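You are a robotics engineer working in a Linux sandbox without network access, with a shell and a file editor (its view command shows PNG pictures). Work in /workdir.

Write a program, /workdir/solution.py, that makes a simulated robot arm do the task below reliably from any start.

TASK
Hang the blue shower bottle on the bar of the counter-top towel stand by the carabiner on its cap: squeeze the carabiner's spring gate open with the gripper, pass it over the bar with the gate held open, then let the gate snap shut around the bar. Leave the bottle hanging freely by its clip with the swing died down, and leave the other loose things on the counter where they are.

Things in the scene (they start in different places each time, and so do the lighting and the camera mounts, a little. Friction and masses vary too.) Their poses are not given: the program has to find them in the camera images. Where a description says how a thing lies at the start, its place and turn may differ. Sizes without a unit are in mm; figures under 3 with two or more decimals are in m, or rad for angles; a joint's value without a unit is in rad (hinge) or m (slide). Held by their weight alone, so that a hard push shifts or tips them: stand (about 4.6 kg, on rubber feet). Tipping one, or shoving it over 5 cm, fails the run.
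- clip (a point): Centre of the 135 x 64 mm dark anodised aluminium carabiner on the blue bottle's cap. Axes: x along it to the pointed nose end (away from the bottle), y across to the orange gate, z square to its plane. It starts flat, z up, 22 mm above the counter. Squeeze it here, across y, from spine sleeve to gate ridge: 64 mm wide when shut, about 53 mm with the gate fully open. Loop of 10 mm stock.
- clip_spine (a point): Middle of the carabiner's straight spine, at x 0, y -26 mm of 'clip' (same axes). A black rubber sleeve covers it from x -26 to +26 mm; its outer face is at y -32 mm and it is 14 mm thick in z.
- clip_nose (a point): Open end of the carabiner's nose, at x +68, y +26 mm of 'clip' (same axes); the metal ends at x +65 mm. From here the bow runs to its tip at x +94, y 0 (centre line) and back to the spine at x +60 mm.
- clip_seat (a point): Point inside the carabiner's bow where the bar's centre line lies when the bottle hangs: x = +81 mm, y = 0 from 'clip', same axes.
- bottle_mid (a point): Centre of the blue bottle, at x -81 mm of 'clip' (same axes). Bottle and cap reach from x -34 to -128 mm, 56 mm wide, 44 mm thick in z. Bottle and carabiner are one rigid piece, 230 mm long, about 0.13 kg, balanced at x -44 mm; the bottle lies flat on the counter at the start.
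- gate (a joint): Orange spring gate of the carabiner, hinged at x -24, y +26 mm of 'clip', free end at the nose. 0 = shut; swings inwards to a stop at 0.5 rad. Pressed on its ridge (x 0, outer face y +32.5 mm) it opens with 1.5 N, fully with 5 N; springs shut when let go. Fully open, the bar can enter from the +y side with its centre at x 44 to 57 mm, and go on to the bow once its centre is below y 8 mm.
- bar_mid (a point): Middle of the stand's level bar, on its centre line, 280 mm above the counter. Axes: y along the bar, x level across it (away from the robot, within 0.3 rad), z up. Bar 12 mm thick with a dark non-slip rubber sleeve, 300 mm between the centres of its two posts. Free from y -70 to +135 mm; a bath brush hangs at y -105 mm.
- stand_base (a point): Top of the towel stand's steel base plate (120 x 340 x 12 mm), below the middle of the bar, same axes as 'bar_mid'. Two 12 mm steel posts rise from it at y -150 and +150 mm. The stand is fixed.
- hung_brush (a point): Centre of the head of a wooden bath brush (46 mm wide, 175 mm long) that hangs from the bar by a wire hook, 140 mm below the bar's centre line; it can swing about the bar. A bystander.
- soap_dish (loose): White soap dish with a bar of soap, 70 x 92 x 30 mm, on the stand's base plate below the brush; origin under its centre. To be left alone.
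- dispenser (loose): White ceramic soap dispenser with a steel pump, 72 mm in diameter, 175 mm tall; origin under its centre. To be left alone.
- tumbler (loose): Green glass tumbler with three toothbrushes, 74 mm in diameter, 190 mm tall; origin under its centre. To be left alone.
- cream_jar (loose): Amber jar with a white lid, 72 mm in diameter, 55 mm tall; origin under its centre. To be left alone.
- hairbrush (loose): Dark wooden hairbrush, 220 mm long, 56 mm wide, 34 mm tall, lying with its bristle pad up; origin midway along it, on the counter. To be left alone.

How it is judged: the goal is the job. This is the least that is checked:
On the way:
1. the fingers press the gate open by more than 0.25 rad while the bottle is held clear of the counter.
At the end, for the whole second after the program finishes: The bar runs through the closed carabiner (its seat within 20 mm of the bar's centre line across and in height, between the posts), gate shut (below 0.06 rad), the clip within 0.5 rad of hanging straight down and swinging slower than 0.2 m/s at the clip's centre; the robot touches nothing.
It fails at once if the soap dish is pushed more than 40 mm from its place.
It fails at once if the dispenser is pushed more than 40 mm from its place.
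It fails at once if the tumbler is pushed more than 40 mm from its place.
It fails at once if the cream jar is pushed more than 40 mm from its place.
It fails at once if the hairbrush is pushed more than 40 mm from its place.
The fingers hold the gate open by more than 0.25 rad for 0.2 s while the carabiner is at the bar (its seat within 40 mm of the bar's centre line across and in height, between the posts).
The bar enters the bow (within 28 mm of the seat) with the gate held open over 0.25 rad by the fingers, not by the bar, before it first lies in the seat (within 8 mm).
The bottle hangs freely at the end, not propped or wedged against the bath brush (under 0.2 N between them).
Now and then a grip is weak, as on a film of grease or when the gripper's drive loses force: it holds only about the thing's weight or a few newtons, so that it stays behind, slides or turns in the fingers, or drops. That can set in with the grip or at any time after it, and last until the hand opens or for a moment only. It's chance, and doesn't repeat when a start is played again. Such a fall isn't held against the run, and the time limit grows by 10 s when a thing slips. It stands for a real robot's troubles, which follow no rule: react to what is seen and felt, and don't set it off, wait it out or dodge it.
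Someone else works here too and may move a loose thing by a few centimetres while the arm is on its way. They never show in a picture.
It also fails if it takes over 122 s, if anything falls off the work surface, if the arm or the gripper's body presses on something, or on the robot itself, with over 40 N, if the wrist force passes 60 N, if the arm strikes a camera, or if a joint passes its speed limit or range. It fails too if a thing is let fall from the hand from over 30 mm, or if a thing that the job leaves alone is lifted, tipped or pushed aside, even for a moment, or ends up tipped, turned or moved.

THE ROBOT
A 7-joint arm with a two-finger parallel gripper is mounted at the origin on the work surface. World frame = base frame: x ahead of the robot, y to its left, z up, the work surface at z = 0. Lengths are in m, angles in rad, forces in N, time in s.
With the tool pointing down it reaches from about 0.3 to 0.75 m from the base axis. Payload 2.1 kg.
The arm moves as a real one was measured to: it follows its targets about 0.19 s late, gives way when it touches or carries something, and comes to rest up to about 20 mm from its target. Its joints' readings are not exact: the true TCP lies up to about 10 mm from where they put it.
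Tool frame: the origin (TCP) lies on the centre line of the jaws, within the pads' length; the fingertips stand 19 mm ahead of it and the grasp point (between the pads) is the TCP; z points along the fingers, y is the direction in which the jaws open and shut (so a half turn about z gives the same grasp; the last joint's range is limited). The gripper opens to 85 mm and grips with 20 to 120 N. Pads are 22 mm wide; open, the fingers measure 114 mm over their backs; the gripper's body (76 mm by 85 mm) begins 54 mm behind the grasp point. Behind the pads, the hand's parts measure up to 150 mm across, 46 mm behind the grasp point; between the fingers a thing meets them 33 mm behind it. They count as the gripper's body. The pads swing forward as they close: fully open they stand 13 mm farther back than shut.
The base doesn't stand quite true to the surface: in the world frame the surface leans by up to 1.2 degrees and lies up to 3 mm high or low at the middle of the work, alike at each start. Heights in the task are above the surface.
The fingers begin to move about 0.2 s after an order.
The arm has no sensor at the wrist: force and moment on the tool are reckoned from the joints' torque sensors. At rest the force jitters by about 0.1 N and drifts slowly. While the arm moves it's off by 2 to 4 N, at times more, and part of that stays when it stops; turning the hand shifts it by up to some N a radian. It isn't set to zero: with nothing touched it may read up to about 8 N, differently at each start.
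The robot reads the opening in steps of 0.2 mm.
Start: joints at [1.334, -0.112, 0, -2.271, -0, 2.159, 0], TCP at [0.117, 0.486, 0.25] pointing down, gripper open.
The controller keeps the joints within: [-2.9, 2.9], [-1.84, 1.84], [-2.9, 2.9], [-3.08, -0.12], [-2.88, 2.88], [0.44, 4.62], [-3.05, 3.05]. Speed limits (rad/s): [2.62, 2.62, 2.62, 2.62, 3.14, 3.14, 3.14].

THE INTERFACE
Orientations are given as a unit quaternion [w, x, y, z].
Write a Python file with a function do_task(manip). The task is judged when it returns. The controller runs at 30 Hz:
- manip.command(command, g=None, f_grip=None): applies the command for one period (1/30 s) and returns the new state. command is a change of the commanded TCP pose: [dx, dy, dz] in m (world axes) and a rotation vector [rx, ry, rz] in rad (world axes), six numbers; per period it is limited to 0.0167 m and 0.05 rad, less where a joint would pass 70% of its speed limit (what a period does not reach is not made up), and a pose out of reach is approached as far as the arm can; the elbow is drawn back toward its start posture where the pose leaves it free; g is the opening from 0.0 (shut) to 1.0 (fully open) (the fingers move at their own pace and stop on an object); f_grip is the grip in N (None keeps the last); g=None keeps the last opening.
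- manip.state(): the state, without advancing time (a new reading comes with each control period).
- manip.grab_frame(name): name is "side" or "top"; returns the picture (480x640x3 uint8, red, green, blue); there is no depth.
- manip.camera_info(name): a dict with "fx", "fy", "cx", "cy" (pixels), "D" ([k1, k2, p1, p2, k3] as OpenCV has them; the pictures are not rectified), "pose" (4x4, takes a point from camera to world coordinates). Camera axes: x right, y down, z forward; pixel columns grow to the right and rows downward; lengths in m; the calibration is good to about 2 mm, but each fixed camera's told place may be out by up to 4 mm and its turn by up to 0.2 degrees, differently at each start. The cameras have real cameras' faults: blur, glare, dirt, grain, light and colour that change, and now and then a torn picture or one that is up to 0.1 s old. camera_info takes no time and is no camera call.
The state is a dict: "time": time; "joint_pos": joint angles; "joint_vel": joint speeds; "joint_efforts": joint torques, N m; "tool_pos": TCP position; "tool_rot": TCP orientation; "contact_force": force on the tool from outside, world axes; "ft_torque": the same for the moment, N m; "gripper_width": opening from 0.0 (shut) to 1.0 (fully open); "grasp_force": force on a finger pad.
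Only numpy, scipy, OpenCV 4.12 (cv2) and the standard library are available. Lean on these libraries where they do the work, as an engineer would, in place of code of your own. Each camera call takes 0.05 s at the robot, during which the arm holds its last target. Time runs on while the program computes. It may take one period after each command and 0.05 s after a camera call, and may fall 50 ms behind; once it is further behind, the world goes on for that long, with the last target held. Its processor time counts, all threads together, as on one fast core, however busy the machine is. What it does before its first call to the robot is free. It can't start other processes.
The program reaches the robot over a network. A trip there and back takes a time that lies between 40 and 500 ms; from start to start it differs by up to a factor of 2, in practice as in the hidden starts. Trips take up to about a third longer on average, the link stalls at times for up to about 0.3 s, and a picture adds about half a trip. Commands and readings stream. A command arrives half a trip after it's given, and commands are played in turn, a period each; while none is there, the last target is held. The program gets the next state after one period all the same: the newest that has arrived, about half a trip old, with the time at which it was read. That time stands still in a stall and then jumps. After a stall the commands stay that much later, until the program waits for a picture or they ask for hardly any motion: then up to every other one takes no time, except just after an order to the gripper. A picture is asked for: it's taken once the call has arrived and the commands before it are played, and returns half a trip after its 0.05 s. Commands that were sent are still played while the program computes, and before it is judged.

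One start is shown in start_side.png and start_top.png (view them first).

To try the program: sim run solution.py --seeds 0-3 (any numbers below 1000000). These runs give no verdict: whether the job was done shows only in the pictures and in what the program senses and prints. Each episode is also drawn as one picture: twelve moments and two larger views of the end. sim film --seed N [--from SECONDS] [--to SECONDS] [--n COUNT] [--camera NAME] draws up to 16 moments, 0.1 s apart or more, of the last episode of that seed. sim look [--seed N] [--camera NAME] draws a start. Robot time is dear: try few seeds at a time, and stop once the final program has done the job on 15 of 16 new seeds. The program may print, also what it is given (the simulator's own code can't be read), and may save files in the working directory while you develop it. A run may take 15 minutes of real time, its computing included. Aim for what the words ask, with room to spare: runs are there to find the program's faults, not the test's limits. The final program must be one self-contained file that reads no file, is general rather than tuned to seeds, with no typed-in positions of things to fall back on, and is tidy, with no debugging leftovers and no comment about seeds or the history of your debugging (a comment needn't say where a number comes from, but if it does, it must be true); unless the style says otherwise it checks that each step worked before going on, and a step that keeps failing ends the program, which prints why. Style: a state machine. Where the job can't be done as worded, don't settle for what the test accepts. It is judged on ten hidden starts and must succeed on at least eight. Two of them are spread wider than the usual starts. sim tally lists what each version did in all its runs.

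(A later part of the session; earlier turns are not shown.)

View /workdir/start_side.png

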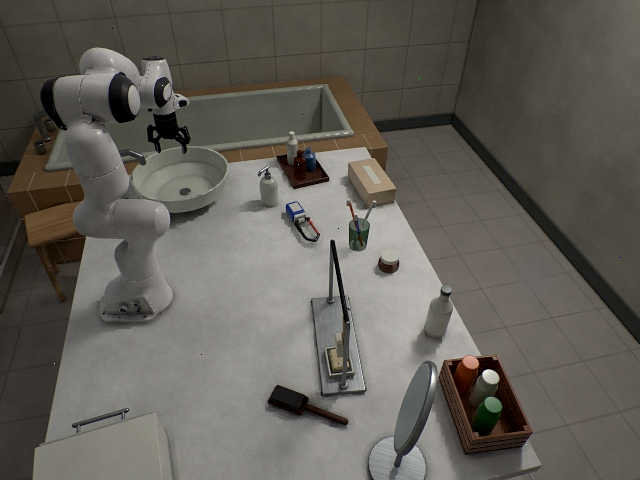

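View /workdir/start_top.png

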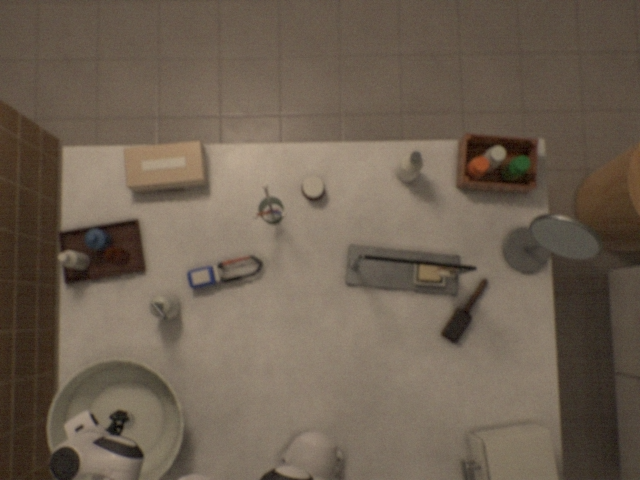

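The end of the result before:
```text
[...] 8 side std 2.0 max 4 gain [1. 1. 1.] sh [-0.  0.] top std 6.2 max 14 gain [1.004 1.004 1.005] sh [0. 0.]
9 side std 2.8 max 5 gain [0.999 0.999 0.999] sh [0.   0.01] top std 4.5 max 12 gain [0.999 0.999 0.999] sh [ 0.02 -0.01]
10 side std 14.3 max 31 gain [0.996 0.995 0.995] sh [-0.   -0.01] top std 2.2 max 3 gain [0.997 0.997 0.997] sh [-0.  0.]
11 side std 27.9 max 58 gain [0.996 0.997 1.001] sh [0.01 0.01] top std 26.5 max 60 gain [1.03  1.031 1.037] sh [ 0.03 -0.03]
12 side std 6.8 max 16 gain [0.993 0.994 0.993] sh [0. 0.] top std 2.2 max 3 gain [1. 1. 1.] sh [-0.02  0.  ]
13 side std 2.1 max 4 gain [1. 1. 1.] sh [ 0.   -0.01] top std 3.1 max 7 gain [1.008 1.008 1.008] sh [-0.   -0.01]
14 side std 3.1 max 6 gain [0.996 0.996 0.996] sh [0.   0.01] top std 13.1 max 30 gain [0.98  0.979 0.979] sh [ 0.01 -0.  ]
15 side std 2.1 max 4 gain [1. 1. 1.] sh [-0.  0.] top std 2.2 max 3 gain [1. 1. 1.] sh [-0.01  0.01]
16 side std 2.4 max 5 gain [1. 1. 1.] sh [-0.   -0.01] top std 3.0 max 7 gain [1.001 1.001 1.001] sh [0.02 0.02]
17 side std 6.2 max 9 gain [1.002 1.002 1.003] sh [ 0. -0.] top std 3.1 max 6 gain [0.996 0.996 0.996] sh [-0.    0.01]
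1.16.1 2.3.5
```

```bash
cd /workdir; cat > vis.py <<'E'
import cv2
import numpy as np
from scipy.optimize import least_squares
from scipy.spatial.transform import Rotation
from scipy.special import ndtr

def pose(rot=np.eye(3), pos=(0, 0, 0)):
    T = np.eye(4)
    T[:3, :3], T[:3, 3] = rot, pos
    return T

def turn(rotvec):
    return Rotation.from_rotvec(rotvec).as_matrix()

def apply(T, points):
    return np.asarray(points) @ T[:3, :3].T + T[:3, 3]

class Camera:
    def __init__(self, name, info):
        self.name = name
        self.K = np.array([[info["fx"], 0, info["cx"]], [0, info["fy"], info["cy"]], [0, 0, 1]])
        self.maps = cv2.initUndistortRectifyMap(self.K, np.asarray(info["D"]), None, self.K, (640, 480), cv2.CV_32FC1)
        self.pose = np.array(info["pose"], float)
        self.blur = {"side": 0.7, "top": 1.3}[name]

    def project(self, points, nudge=None):
        local = (np.asarray(points) - self.pose[:3, 3]) @ self.pose[:3, :3]
        if nudge is not None:
            local = local @ turn(nudge)
        return local[..., :2] / local[..., 2:] * self.K.diagonal()[:2] + self.K[:2, 2]

    def scale(self, point):
        return self.K[0, 0] / ((point - self.pose[:3, 3]) @ self.pose[:3, 2])

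class View:
    def __init__(self, camera, frame):
        self.camera = camera
        rgb = cv2.remap(frame, *camera.maps, cv2.INTER_CUBIC).astype(np.float32)
        gx, gy = np.meshgrid(np.linspace(.25, .75, 25), np.linspace(-.5, .5, 40))
        u, v = camera.project(np.c_[gx.ravel(), gy.ravel(), 0 * gx.ravel()]).astype(int).T
        self.rgb = rgb = rgb / np.median(rgb[v.clip(0, 479), u.clip(0, 639)], axis=0)
        r, g, b = cv2.split(rgb)
        self.grey = (r + g + b) / 3
        self.blue = (b - (r + g) / 2) / (b + .2)
        self.orange = (r - g) / (r + .2)
E
python3 - <<'E'
import pickle,numpy as np,cv2
from vis import *
rows=[]
for i in (4,6,11,9):
    D=pickle.load(open(f"data/{i}.pkl","rb"))
    for c,sl in(("side",np.s_[130:400,200:500]),("top",np.s_[150:400,130:430])):
        v=View(Camera(c,D[c+"_info"]),D[c][0])
        f=lambda x:cv2.cvtColor((np.clip(x[sl]+.2,0,1)*255).astype(np.uint8),8)
        rows.append(cv2.resize(np.hstack([(v.rgb[sl][...,::-1]*180).clip(0,255).astype(np.uint8),f(v.blue),f(v.orange)]),(900,260)))
cv2.imwrite("pics/z.png",np.hstack([np.vstack(rows[0::2]),np.vstack(rows[1::2])]))
E
```

View /workdir/pics/z.png

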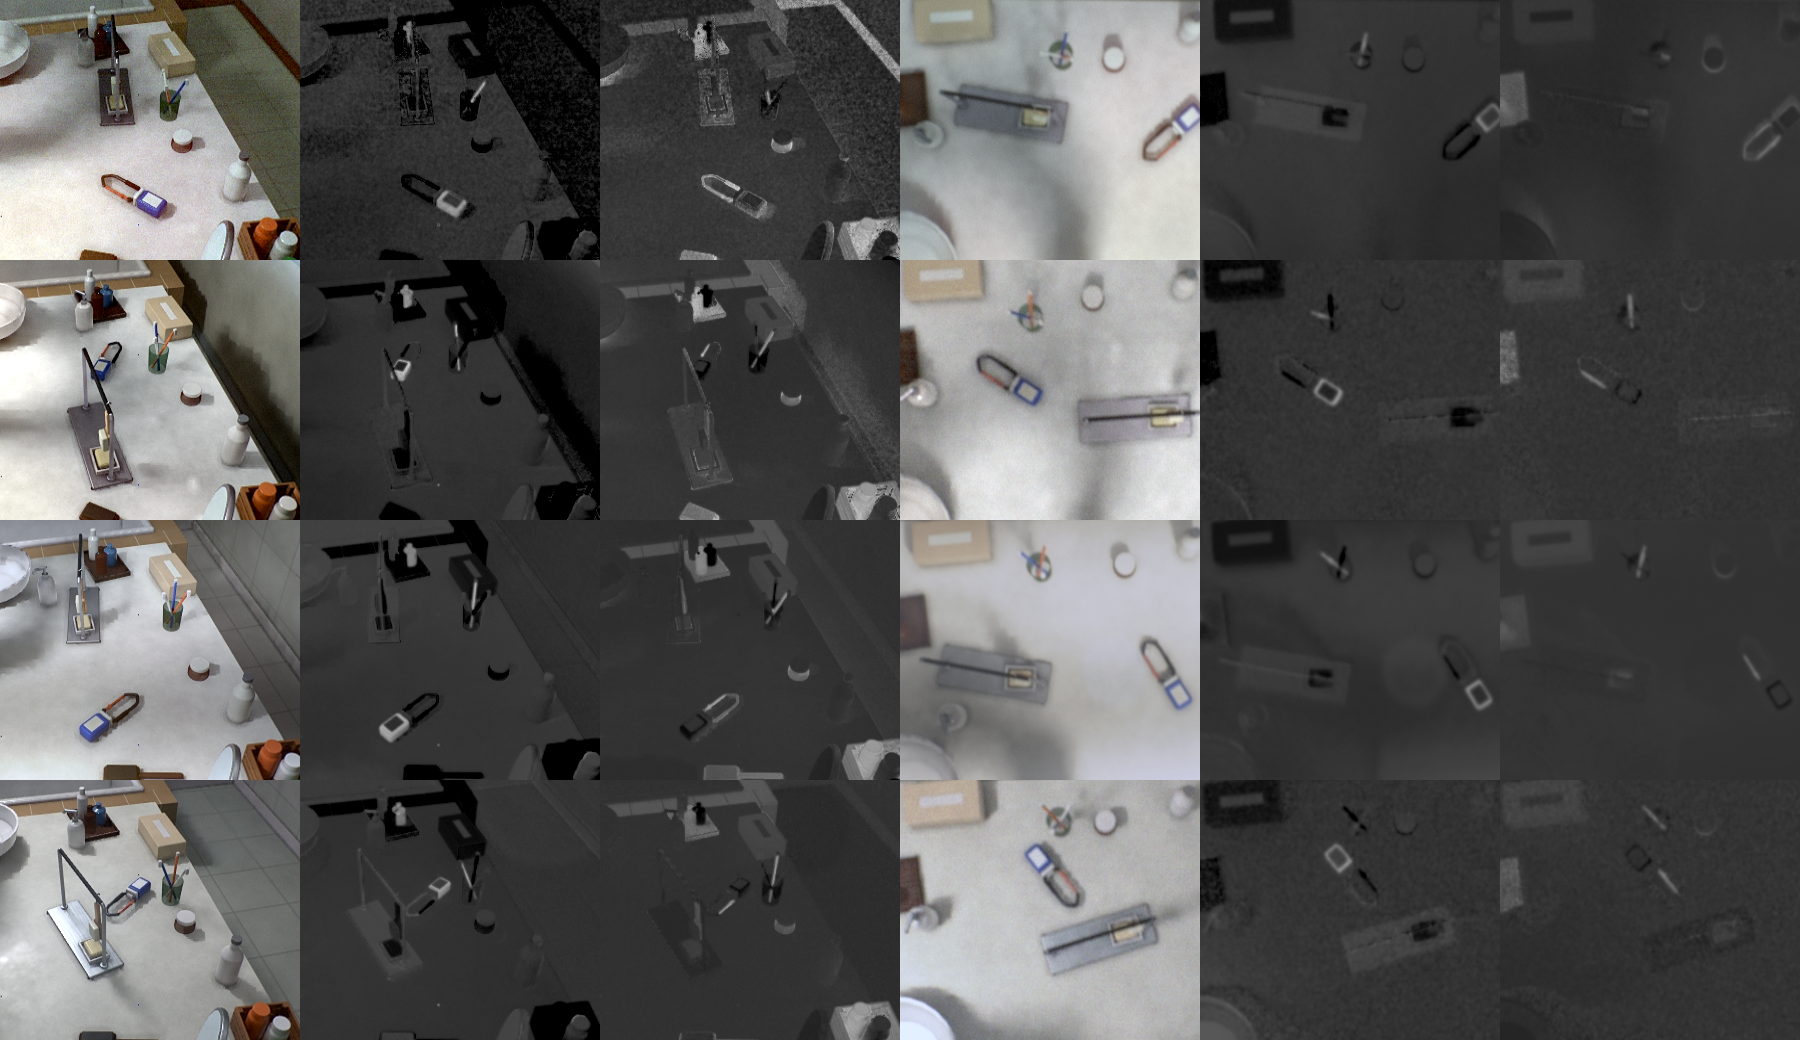

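```bash
cd /workdir; cat >> vis.py <<'E'

    def flat(self, image, frame, xs, ys):
        """The image resampled on the x-y plane of `frame`; rows follow ys, columns xs."""
        corners = np.array([[xs[0], ys[0], 0], [xs[-1], ys[0], 0], [xs[-1], ys[-1], 0], [xs[0], ys[-1], 0]])
        cells = np.float32([[0, 0], [len(xs) - 1, 0], [len(xs) - 1, len(ys) - 1], [0, len(ys) - 1]])
        H = cv2.getPerspectiveTransform(np.float32(self.camera.project(apply(frame, corners))), cells)
        return cv2.warpPerspective(image, H, (len(xs), len(ys)), borderMode=cv2.BORDER_REPLICATE)

def box(x, y, z, radius=0.0):
    """Corners of a box given in mm, drawn in by the radius of its rounding."""
    spans = [sorted({min(lo + radius, (lo + hi) / 2), max(hi - radius, (lo + hi) / 2)}) for lo, hi in (x, y, z)]
    return np.array([[a, b, c] for a in spans[0] for b in spans[1] for c in spans[2]]) / 1000, radius / 1000

def rod(a, b, radius):
    return np.array([a, b]) / 1000, radius / 1000

def placed(T, parts):
    return [(name, apply(T, points), radius) for name, points, radius in parts]

def silhouette(camera, points, radius, window, nudge=None):
    u0, v0, u1, v1 = window
    cover = np.zeros((v1 - v0, u1 - u0), np.float32)
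    hull = cv2.convexHull(np.float32(camera.project(points, nudge) - (u0, v0)))[:, 0]
    r = radius * camera.scale(points.mean(0))
    lo = np.maximum(hull.min(0) - r - 3 * camera.blur, 0).astype(int)
    hi = np.minimum(hull.max(0) + r + 3 * camera.blur + 2, cover.shape[::-1]).astype(int)
    if (hi <= lo).any():
        return cover
    edge = np.roll(hull, -1, 0) - hull
    ex, ey = edge.T[:, :, None, None]
    du = np.arange(lo[0], hi[0], dtype=np.float32)[None, None, :] - hull[:, 0, None, None]
    dv = np.arange(lo[1], hi[1], dtype=np.float32)[None, :, None] - hull[:, 1, None, None]
    along = np.clip((du * ex + dv * ey) / (ex ** 2 + ey ** 2 + 1e-9), 0, 1)
    dist = np.sqrt(((du - along * ex) ** 2 + (dv - along * ey) ** 2).min(0))
    if len(hull) > 2:
        dist[((ex * dv - ey * du) > 0).all(0)] *= -1
    cover[lo[1]:hi[1], lo[0]:hi[0]] = np.clip(0.5 + np.float32(r) - dist, 0, 1)
    return cover

def paint(camera, parts, window, nudge=None):
    """Share of each pixel that each named material takes; later parts hide earlier ones."""
    layers, free = {}, 1.0
    for name, points, radius in reversed(parts):
        cover = silhouette(camera, points, radius, window, nudge) * free
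        layers[name] = layers.get(name, 0) + cover
        free = free - cover
    return {name: cv2.GaussianBlur(layer, (0, 0), camera.blur) for name, layer in sorted(layers.items())}

def window_around(camera, parts, margin):
    uv = camera.project(np.vstack([points for _, points, _ in parts]))
    lo = np.clip(uv.min(0) - margin, 0, (630, 470)).astype(int)
    hi = np.clip(uv.max(0) + margin, lo + 10, (640, 480)).astype(int)
    return (*lo, *hi)

def detail(image, sigma=4):
    return image - cv2.GaussianBlur(image, (0, 0), sigma)

class Match:
    def __init__(self, view, parts, channels, hidden=(), margin=12):
        self.camera = view.camera
        self.window = u0, v0, u1, v1 = window_around(self.camera, parts, margin)
        near = sum(paint(self.camera, parts, self.window).values()) > .3
        self.used = cv2.dilate(np.uint8(near), cv2.getStructuringElement(cv2.MORPH_ELLIPSE, (13, 13))) > 0
        if hidden:
            self.used &= sum(paint(self.camera, hidden, self.window).values()) < .2
        self.seen = np.stack([gain * detail(getattr(view, name)[v0:v1, u0:u1])[self.used] for name, gain in channels.items()], 1)

    def residual(self, parts, nudge=None):
        layers = paint(self.camera, parts, self.window, nudge)
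        A = np.stack([detail(layer)[self.used] for layer in layers.values()], 1).astype(float)
        colours = np.linalg.solve(A.T @ A + .05 * np.eye(len(layers)), A.T @ self.seen)
        self.colours = dict(zip(layers, colours))
        error = self.seen - A @ colours
        self.explained = 1 - (error ** 2).sum() / ((self.seen ** 2).sum() + 1e-9)
        return error.ravel()

def settle_fit(residual, spread, rounds=8):
    """Least squares with a zero-mean prior of the given spread on each parameter."""
    spread = np.asarray(spread, float)
    def cost(z):
        r = residual(z * spread)
        return np.r_[r / (1 + (r / 2) ** 2) ** .25, z]
    def slope(z):
        here = cost(z)
        return np.stack([(cost(z + step) - here) / .02 for step in .02 * np.eye(len(z))], 1)
    fit = least_squares(cost, np.zeros(len(spread)), slope, max_nfev=rounds, ftol=1e-3, x_scale=1.0)
    residual(fit.x * spread)
    return fit.x * spread

BAR_Z = .280
STAND = [("rim", *box((-60, 60), (-170, 170), (0, 12))),
         ("plate", *box((-58, 58), (-168, 168), (12, 12))),
         ("far post", *rod((0, 150, 18), (0, 150, 276), 6)),
         ("bar", *rod((0, -140, 280), (0, 144, 280), 6)),
         ("near post", *rod((0, -150, 18), (0, -150, 276), 6))]
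STAND_EXTRAS = [("dish", *box((-42, 42), (-142, -38), (12, 44))), ("brush", *box((-26, 26), (-130, -80), (95, 250)))]

def find_bar(top, counter):
    xs, ys = np.arange(.15, .85, .003), np.arange(-.75, .75, .003)
    shade = np.log(cv2.GaussianBlur(top.grey, (0, 0), .8).clip(.05))
    best = (-1,)
    for yaw in np.arange(-.5, .5, .015):
        frame = counter @ pose(turn([0, 0, yaw]), (0, 0, BAR_Z))
        flat = top.flat(shade, frame, xs, ys)
        ridge = (np.minimum(np.roll(flat, 4, 1), np.roll(flat, -4, 1)) - flat).clip(0, .3)
        _, score, _, (i, j) = cv2.minMaxLoc(cv2.blur(ridge, (1, 97)))
        if score > best[0]:
            best = (score, frame @ pose(pos=(xs[i], ys[j], -BAR_Z)))
    return best

def fit_stand(views, guess):
    def matches(T):
        return [Match(v, placed(T, STAND), {"log": 12}, placed(T, STAND_EXTRAS)) for v in views]
    def shifted(dy):
        return guess @ pose(pos=(0, dy, 0))
    top = [Match(views[1], placed(shifted(-.04), STAND) + placed(shifted(.04), STAND), {"log": 12})]
    dy = min(np.arange(-.04, .041, .004), key=lambda dy: (top[0].residual(placed(shifted(dy), STAND)) ** 2).sum())
    T = shifted(dy)
    ms = matches(T)
    parts = placed(T, STAND)
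    f = views[0].camera.K[0, 0]
    start = min(([a / f, b / f, 0] for a in range(-4, 5, 1) for b in range(-4, 5, 2)), key=lambda n: (ms[0].residual(parts, n) ** 2).sum())
    def model(p):
        return T @ pose(turn([p[3], p[4], p[2]]), (p[0], p[1], 0)), [start + np.r_[p[5:7], 0], None]
    def residual(p):
        S, nudges = model(p)
        return np.concatenate([m.residual(placed(S, STAND), n) for m, n in zip(ms, nudges)])
    p = settle_fit(residual, [.01, .01, .03, .02, .02, .007, .007])
    return *model(p), ms, dy
E
sed -i 's|        self.grey = (r + g + b) / 3|        self.grey = (r + g + b) / 3\n        self.log = np.log(self.grey.clip(0) + .5)|' vis.py
cat > t_stand.py <<'E'
import pickle,numpy as np,cv2,time
from vis import *
cv2.setNumThreads(1)
np.set_printoptions(precision=4,suppress=True,linewidth=200)
def overlay(v,parts,nudge=None,k=3,size=170):
    c=v.camera
    uv=c.project(np.vstack([p for _,p,_ in parts]),nudge); m=((uv.min(0)+uv.max(0))/2).astype(int)
    u0,v0=np.clip(m-size//2,0,(640-size,480-size))
    im=(v.rgb[v0:v0+size,u0:u0+size,::-1]*180).clip(0,255).astype(np.uint8)
    im=cv2.resize(im,None,fx=k,fy=k,interpolation=cv2.INTER_CUBIC)
    for n,p,r in parts:
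        uv=(c.project(p,nudge)-(u0,v0)+.5)*k-.5; rr=r*c.scale(p.mean(0))*k
        a=np.linspace(0,6.28,16); pts=(uv[:,None]+rr*np.c_[np.cos(a),np.sin(a)]).reshape(-1,2)
        cv2.polylines(im,[cv2.convexHull(np.int32(pts*16))],True,(0,255,0),1,cv2.LINE_AA,4)
    return im
if __name__=="__main__":
  out=[];tl=[]
  for i in range(18):
    D=pickle.load(open(f"data/{i}.pkl","rb"))
    V=[View(Camera(c,D[c+"_info"]),D[c][0]) for c in("side","top")]
    t=time.process_time()
    s,G=find_bar(V[1],np.eye(4)); t1=time.process_time()
    S,n,ms,dy=fit_stand(V,G)
    print(i,round(s,2),round(dy,3),S[:3,3],round(np.arctan2(S[1,0],S[0,0]),3),S[:2,2],n[0],[round(m.explained,2) for m in ms],round(t1-t,2),round(time.process_time()-t1,2))
    tl.append(S[:2,2])
    out+=[overlay(v,placed(S,STAND),nn,2,165) for v,nn in zip(V,n)]
  print(np.median(tl,0),np.std(tl,0))
  cv2.imwrite("pics/z.png",np.vstack([np.hstack(out[i:i+6]) for i in range(0,36,6)]))
E
OMP_NUM_THREADS=1 OPENBLAS_NUM_THREADS=1 python3 t_stand.py
```

View /workdir/pics/z.png

```text
0 0.3 -0.0 [ 0.4014 -0.1932  0.    ] 0.375 [0.0236 0.0028] [ 0.0054 -0.004   0.    ] [np.float64(0.69), np.float64(0.77)] 0.07 0.37
1 0.26 -0.016 [0.5987 0.1326 0.    ] -0.194 [0.0191 0.0103] [0.004  0.0025 0.    ] [np.float64(0.32), np.float64(0.73)] 0.07 0.29
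2 0.3 -0.004 [0.567  0.2027 0.    ] -0.143 [ 0.0104 -0.0015] [0.0012 0.0019 0.    ] [np.float64(0.5), np.float64(0.77)] 0.07 0.23
3 0.3 0.004 [ 0.5564 -0.1524  0.    ] 0.149 [0.0125 0.0107] [ 0.0031 -0.0011  0.    ] [np.float64(0.77), np.float64(0.72)] 0.07 0.3
4 0.3 -0.008 [0.592  0.2368 0.    ] -0.146 [ 0.0121 -0.02  ] [0.0036 0.0004 0.    ] [np.float64(0.42), np.float64(0.76)] 0.07 0.23
5 0.3 0.004 [0.5133 0.2687 0.    ] -0.076 [ 0.0145 -0.0181] [-0.0002  0.0006  0.    ] [np.float64(0.27), np.float64(0.73)] 0.08 0.25
6 0.3 0.004 [ 0.463  -0.1684  0.    ] 0.075 [0.0164 0.0151] [-0.0025 -0.0017  0.    ] [np.float64(0.63), np.float64(0.77)] 0.07 0.3
7 0.3 0.004 [ 0.4573 -0.0729  0.    ] -0.065 [0.0166 0.0152] [-0.      0.0023  0.    ] [np.float64(0.69), np.float64(0.75)] 0.07 0.25
8 0.3 -0.004 [0.454  0.3481 0.    ] 0.273 [0.012  0.0083] [0.0046 0.0001 0.    ] [np.float64(0.45), np.float64(0.85)] 0.07 0.25
9 0.3 -0.008 [ 0.4628 -0.0436  0.    ] 0.266 [0.0142 0.0057] [0.0017 0.0062 0.    ] [np.float64(0.73), np.float64(0.82)] 0.07 0.3
10 0.3 -0.012 [0.5371 0.1404 0.    ] -0.113 [0.0186 0.0106] [-0.001   0.0013  0.    ] [np.float64(0.32), np.float64(0.74)] 0.07 0.28
11 0.3 -0.004 [0.4698 0.2912 0.    ] -0.178 [0.0205 0.0143] [ 0.0001 -0.0029  0.    ] [np.float64(0.46), np.float64(0.81)] 0.07 0.2
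12 0.29 0.004 [0.5596 0.2828 0.    ] -0.124 [ 0.0047 -0.022 ] [-0.0083  0.0079  0.    ] [np.float64(0.28), np.float64(0.78)] 0.07 0.22
13 0.29 -0.012 [ 0.4562 -0.2505  0.    ] -0.044 [ 0.016  -0.0038] [0.0035 0.0041 0.    ] [np.float64(0.73), np.float64(0.65)] 0.07 0.31
14 0.3 0.004 [ 0.6162 -0.1355  0.    ] 0.318 [0.0155 0.0105] [ 0.0042 -0.0017  0.    ] [np.float64(0.74), np.float64(0.82)] 0.07 0.32
15 0.3 -0.004 [0.5213 0.1556 0.    ] -0.172 [0.019  0.0124] [ 0.0031 -0.0007  0.    ] [np.float64(0.38), np.float64(0.86)] 0.07 0.27
16 0.3 0.004 [ 0.6352 -0.1405  0.    ] 0.007 [0.013  0.0183] [ 0.0004 -0.0007  0.    ] [np.float64(0.63), np.float64(0.76)] 0.08 0.22
17 0.3 -0.008 [0.5294 0.1343 0.    ] 0.2 [0.0163 0.0083] [ 0.0043 -0.0035  0.    ] [np.float64(0.31), np.float64(0.78)] 0.07 0.26
[0.0158 0.0093] [0.0042 0.0122]
```

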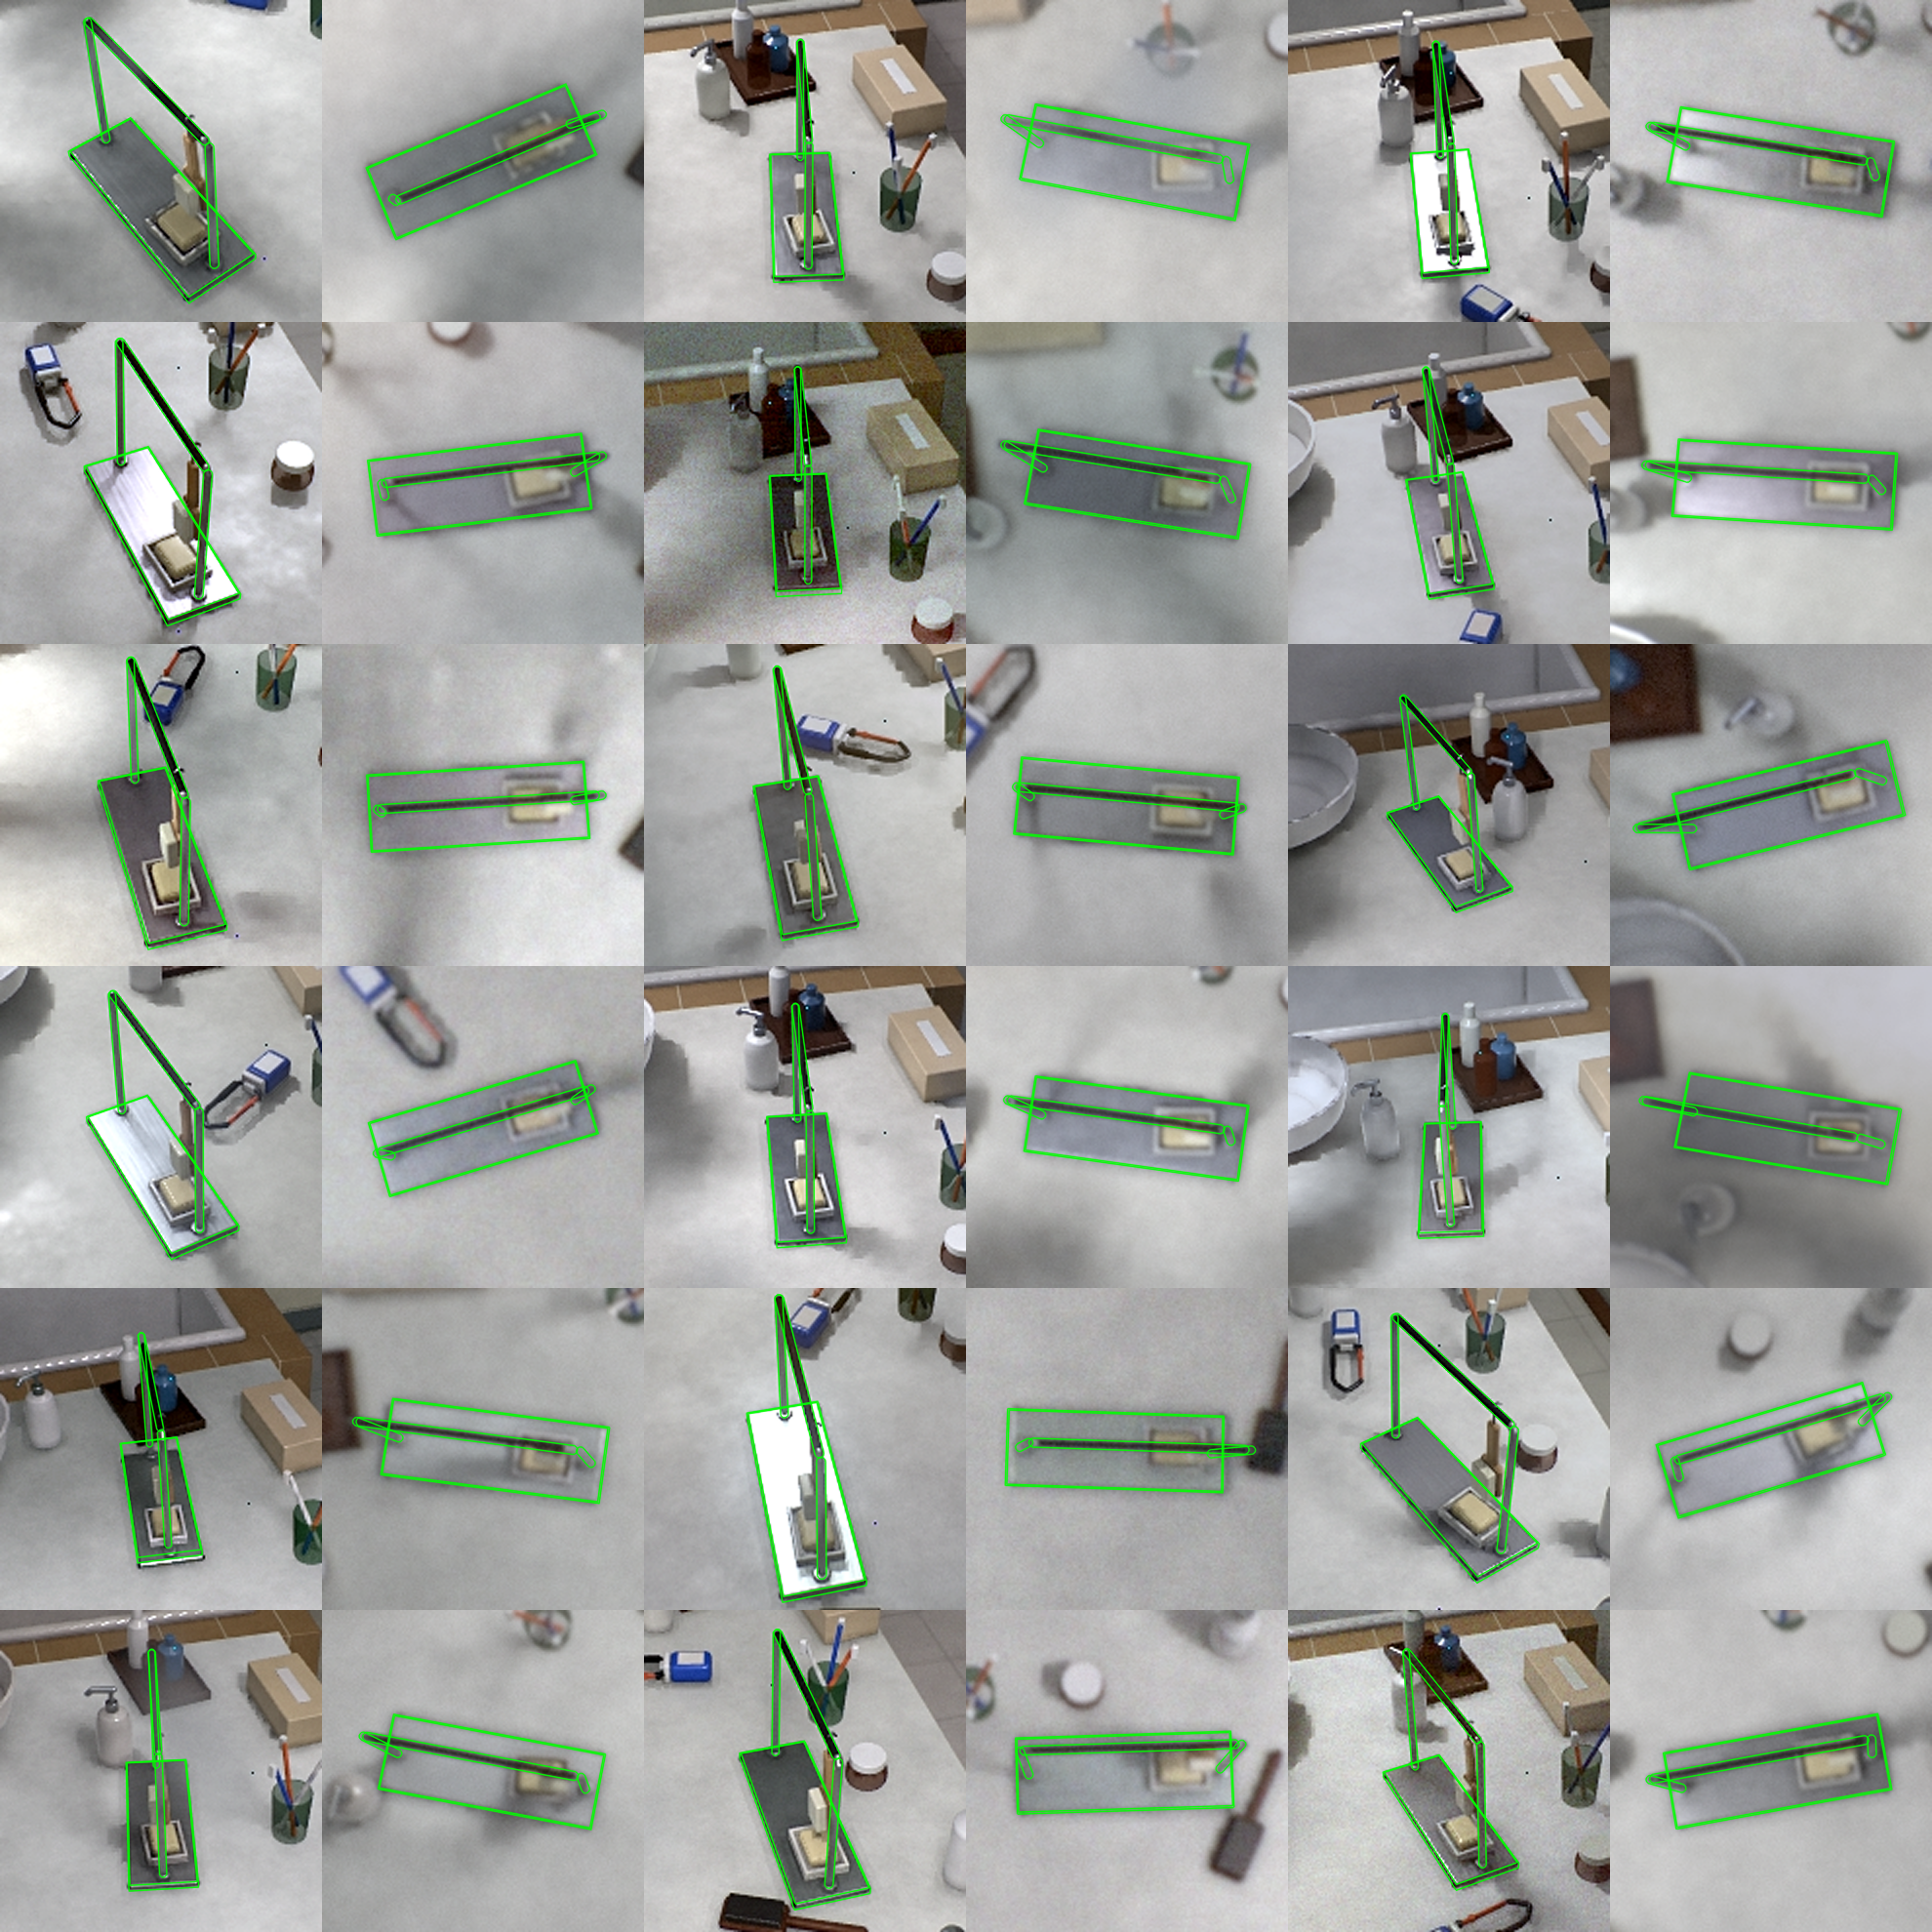

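```bash
cd /workdir; cat >> vis.py <<'E'

SH=dict(bx0=-128,bx1=-50,br=8,lx0=-115,lx1=-62,ly=18,cy=26,cz=16,cr=5,cx1=-34,gr=4)
def bottle_parts(T, eye, gate=0.0, s=SH):
    """The bottle's parts at clip pose T, the farthest from `eye` first."""
    g = np.array([np.cos(gate), -np.sin(gate), 0])
    hinge = np.array([-24, 26, 0])
    bow = [(-28, -26, 0), (60, -26, 0), (80, -17, 0), (94, 0, 0), (68, 26, 0)]
    loop = [("loop", *rod(a, b, 5)) for a, b in zip(bow, bow[1:])]
    loop += [("loop", *box((-26, 26), (-32, -20), (-7, 7))), ("loop", *rod((-30, 26, 0), hinge, 6)),
             ("gate", *rod(hinge + 10 * g, hinge + 84 * g, s["gr"]))]
    cap = [("cap", *box((s["bx1"]-4, s["cx1"]), (-s["cy"], s["cy"]), (-s["cz"], s["cz"]), s["cr"]))]
    body = [("body", *box((s["bx0"], s["bx1"]), (-28, 28), (-22, 22), s["br"]))]
    local_eye = (eye - T[:3, 3]) @ T[:3, :3]
    face = 22 * np.sign(local_eye[2])
    body.append(("label" if face > 0 else "back", *box((s["lx0"], s["lx1"]), (-s["ly"], s["ly"]), (face, face))))
    return placed(T, body + cap + loop if local_eye[0] > -.04 else loop + cap + body)

COLOUR = {"blue": 25, "orange": 20, "log": 6}

def spot_bottle(top, counter):
    """Best flat placement of the bottle in the top view, by its blue rim, dark spine and orange gate."""
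    xs, ys = np.arange(.1, .9, .003), np.arange(-.7, .7, .003)
    plane = counter @ pose(pos=(0, 0, .03))
    blue = top.flat(top.blue, plane, xs, ys)
    ring = cv2.GaussianBlur(blue, (0, 0), 8)
    peaks = np.argwhere((ring == cv2.dilate(ring, np.ones((21, 21)))) & (ring > .02))
    peaks = sorted(peaks, key=lambda p: -ring[tuple(p)])[:5]
    def line(a, b, n): return np.linspace(a, b, n) / 1000
    rim = np.vstack([line((-120, y, 18), (-56, y, 18), 8) for y in (-23, 23)] + [line((x, -20, 18), (x, 20, 18), 5) for x in (-122, -56)])
    around = np.vstack([line((-120, y, 10), (-56, y, 10), 8) for y in (-40, 40)] + [line((x, -20, 10), (x, 20, 10), 5) for x in (-140, -36)])
    spine, gate, hole = (line((-15, y, 0), (55, y, 0), 8) for y in (-26, 26, 0))
    best = (-1,)
    for j, i in peaks:
        for flip in (0, np.pi):
            grid = np.stack(np.meshgrid(np.arange(-3, 4) * .003, np.arange(-3, 4) * .003, np.arange(0, 2 * np.pi, .07)), -1).reshape(-1, 3)
            R = Rotation.from_euler("xz", np.c_[np.full(len(grid), flip), grid[:, 2]]).as_matrix()
            origin = np.c_[xs[i] + grid[:, 0], ys[j] + grid[:, 1], np.full(len(grid), .022)] + .089 * R[:, :, 0]
            def mean(image, points):
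                uv = np.float32(top.camera.project(apply(counter, (points * [1, 1, np.cos(flip)]) @ R.transpose(0, 2, 1) + origin[:, None])))
                return cv2.remap(image, uv[..., 0], uv[..., 1], cv2.INTER_LINEAR).mean(1)
            score = (mean(top.blue, rim) - mean(top.blue, around)) + (mean(top.orange, gate) - mean(top.orange, hole)) + (mean(top.log, hole) - mean(top.log, spine))
            k = score.argmax()
            if score[k] > best[0]:
                best = (score[k], counter @ pose(R[k], origin[k]))
    return best
E
cat > t_bottle.py <<'E'
from t_stand import *
import vis
C=pose(turn([-.010,.016,0]))@np.eye(4); C[:3,3]=[0,0,.008]
out=[];keep=[]
for i in range(18):
    D=pickle.load(open(f"data/{i}.pkl","rb"))
    V=[View(Camera(c,D[c+"_info"]),np.mean(D[c],0).astype(np.float32)) for c in("side","top")]
    t=time.process_time()
    s,G=spot_bottle(V[1],C); t1=time.process_time()
    res=[]
    for v in V:
        eye=v.camera.pose[:3,3]; T=G
        for it in range(2):
            m=Match(v,bottle_parts(T,eye),COLOUR)
            f=lambda p:T@pose(turn([0,0,p[2]]),(p[0],p[1],0))
            p=settle_fit(lambda p:m.residual(bottle_parts(f(p),eye)),[.01,.01,.1]); T=f(p)
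        res+=[T[:3,3],round(np.arctan2(T[1,0],T[0,0]),3),round(float(m.explained),2)]
        out.append(overlay(v,bottle_parts(T,eye),None,3,100)); keep.append((v,T,m))
    print(i,round(s,2),round(G[2,2]),*res,(res[0]-res[3])*1000,round(t1-t,2),round(time.process_time()-t1,2))
cv2.imwrite("pics/z.png",np.vstack([np.hstack(out[i:i+6]) for i in range(0,36,6)]))
keys=list(SH)
for it in range(3):
    def r(p):
        s={k:SH[k]+x for k,x in zip(keys,p)}
        return np.concatenate([m.residual(bottle_parts(T,v.camera.pose[:3,3],0,s)) for v,T,m in keep[:24]])
    p=settle_fit(r,[10]*len(keys),4)
    for k,x in zip(keys,p): SH[k]+=x
    print({k:round(x,1) for k,x in SH.items()})
    for n,(v,T,m) in enumerate(keep):
        f=lambda p:T@pose(turn([0,0,p[2]]),(p[0],p[1],0))
        p=settle_fit(lambda p:m.residual(bottle_parts(f(p),v.camera.pose[:3,3])),[.01,.01,.1]); keep[n]=(v,f(p),m)
for cam in (0,1):
  for b in (.5,.7,.9,1.1,1.3,1.5,1.8):
    e=[]
    for v,T,m in keep[cam::2]:
        v.camera.blur=b; m.residual(bottle_parts(T,v.camera.pose[:3,3])); e.append(m.explained)
    print(cam,b,np.mean(e))
E
export OMP_NUM_THREADS=1 OPENBLAS_NUM_THREADS=1; python3 t_bottle.py
```

View /workdir/pics/z.png

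```text
0 0.92 1 [0.6077 0.2683 0.0176] 2.535 0.83 [0.6051 0.2823 0.0175] 2.541 0.83 [  2.5399 -14.0066   0.0994] 0.23 0.16
1 0.93 1 [ 0.5614 -0.2078  0.0231] 0.071 0.83 [ 0.5663 -0.2043  0.023 ] 0.07 0.92 [-4.9095 -3.5498  0.1141] 0.24 0.14
2 0.85 1 [ 0.6204 -0.1474  0.0216] -0.937 0.75 [ 0.6221 -0.1495  0.0215] -0.934 0.88 [-1.645   2.1618  0.0047] 0.19 0.17
3 0.85 1 [0.458  0.1844 0.0208] -1.512 0.62 [0.4573 0.1877 0.0208] -1.51 0.79 [ 0.7175 -3.2723  0.0212] 0.2 0.14
4 0.82 1 [ 0.5261 -0.2432  0.024 ] 2.3 0.65 [ 0.5267 -0.2422  0.024 ] 2.282 0.8 [-0.6507 -0.9581  0.02  ] 0.23 0.15
5 0.93 1 [ 0.4561 -0.1027  0.0237] -2.137 0.75 [ 0.4562 -0.104   0.0237] -2.141 0.89 [-0.0919  1.2853 -0.0114] 0.24 0.13
6 0.72 1 [0.5868 0.237  0.0182] 1.013 0.62 [0.5819 0.2308 0.0184] 1.014 0.89 [ 4.8374  6.138  -0.1388] 0.19 0.22
7 0.95 1 [0.6206 0.1426 0.0186] -0.643 0.68 [0.6225 0.1392 0.0186] -0.638 0.87 [-1.9677  3.3569 -0.0021] 0.19 0.13
8 0.85 1 [ 0.5228 -0.1492  0.0231] 2.259 0.82 [ 0.5257 -0.1426  0.023 ] 2.246 0.8 [-2.9662 -6.5622  0.1131] 0.25 0.16
9 0.86 1 [0.6304 0.0756 0.0192] -2.357 0.35 [0.6356 0.0791 0.019 ] -2.466 0.84 [-5.1253 -3.548   0.1175] 0.25 0.15
10 0.91 1 [ 0.4458 -0.3404  0.0263] -2.115 0.83 [ 0.447  -0.3444  0.0263] -2.123 0.93 [-1.1906  3.9916 -0.0209] 0.25 0.16
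11 0.56 1 [ 0.4873 -0.2218  0.0244] 0.557 0.78 [ 0.4818 -0.2241  0.0245] 0.56 0.89 [ 5.53    2.2655 -0.1111] 0.25 0.25
12 0.9 1 [ 0.552  -0.2714  0.0239] -1.68 0.82 [ 0.5581 -0.2703  0.0238] -1.688 0.9 [-6.0201 -1.1016  0.1073] 0.24 0.18
13 0.87 1 [0.5998 0.1494 0.0189] 0.827 0.55 [0.6073 0.1481 0.0188] 0.826 0.91 [-7.4837  1.2658  0.1071] 0.24 0.17
14 0.81 1 [0.5308 0.2196 0.0193] -1.773 0.84 [0.5302 0.2252 0.0193] -1.768 0.88 [ 0.5878 -5.5871  0.0465] 0.25 0.14
15 0.99 1 [ 0.4442 -0.2786  0.0257] -2.322 0.79 [ 0.4447 -0.2737  0.0256] -2.332 0.88 [-0.5335 -4.9612  0.0582] 0.2 0.17
16 1.02 1 [0.4512 0.2946 0.0198] 2.926 0.86 [0.4515 0.294  0.0198] 2.904 0.84 [-0.2945  0.5581 -0.0009] 0.24 0.15
17 0.98 1 [ 0.5231 -0.1649  0.0233] 0.3 0.76 [ 0.5182 -0.1583  0.0233] 0.295 0.9 [ 4.8754 -6.6301 -0.0117] 0.25 0.16
{'bx0': np.float64(-129.2), 'bx1': np.float64(-47.4), 'br': np.float64(13.7), 'lx0': np.float64(-115.1), 'lx1': np.float64(-64.3), 'ly': np.float64(18.7), 'cy': np.float64(25.4), 'cz': np.float64(22.1), 'cr': np.float64(8.3), 'cx1': np.float64(-34.3), 'gr': np.float64(3.9)}
{'bx0': np.float64(-129.1), 'bx1': np.float64(-47.3), 'br': np.float64(13.9), 'lx0': np.float64(-115.0), 'lx1': np.float64(-64.2), 'ly': np.float64(18.8), 'cy': np.float64(25.5), 'cz': np.float64(22.3), 'cr': np.float64(8.6), 'cx1': np.float64(-34.2), 'gr': np.float64(3.8)}
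{'bx0': np.float64(-129.1), 'bx1': np.float64(-47.3), 'br': np.float64(13.9), 'lx0': np.float64(-115.0), 'lx1': np.float64(-64.2), 'ly': np.float64(18.8), 'cy': np.float64(25.5), 'cz': np.float64(22.3), 'cr': np.float64(8.5), 'cx1': np.float64(-34.2), 'gr': np.float64(3.8)}
0 0.5 0.761962818307598
0 0.7 0.7694335113689765
0 0.9 0.7602453607311802
0 1.1 0.7408756590633788
0 1.3 0.713656281839211
0 1.5 0.6811388816450257
0 1.8 0.627300412754054
1 0.5 0.7755642974535121
1 0.7 0.8261590895215165
1 0.9 0.8588565753107152
1 1.1 0.8818909469805924
1 1.3 0.8948624683765455
1 1.5 0.8976667350321041
1 1.8 0.8843913928366529
```

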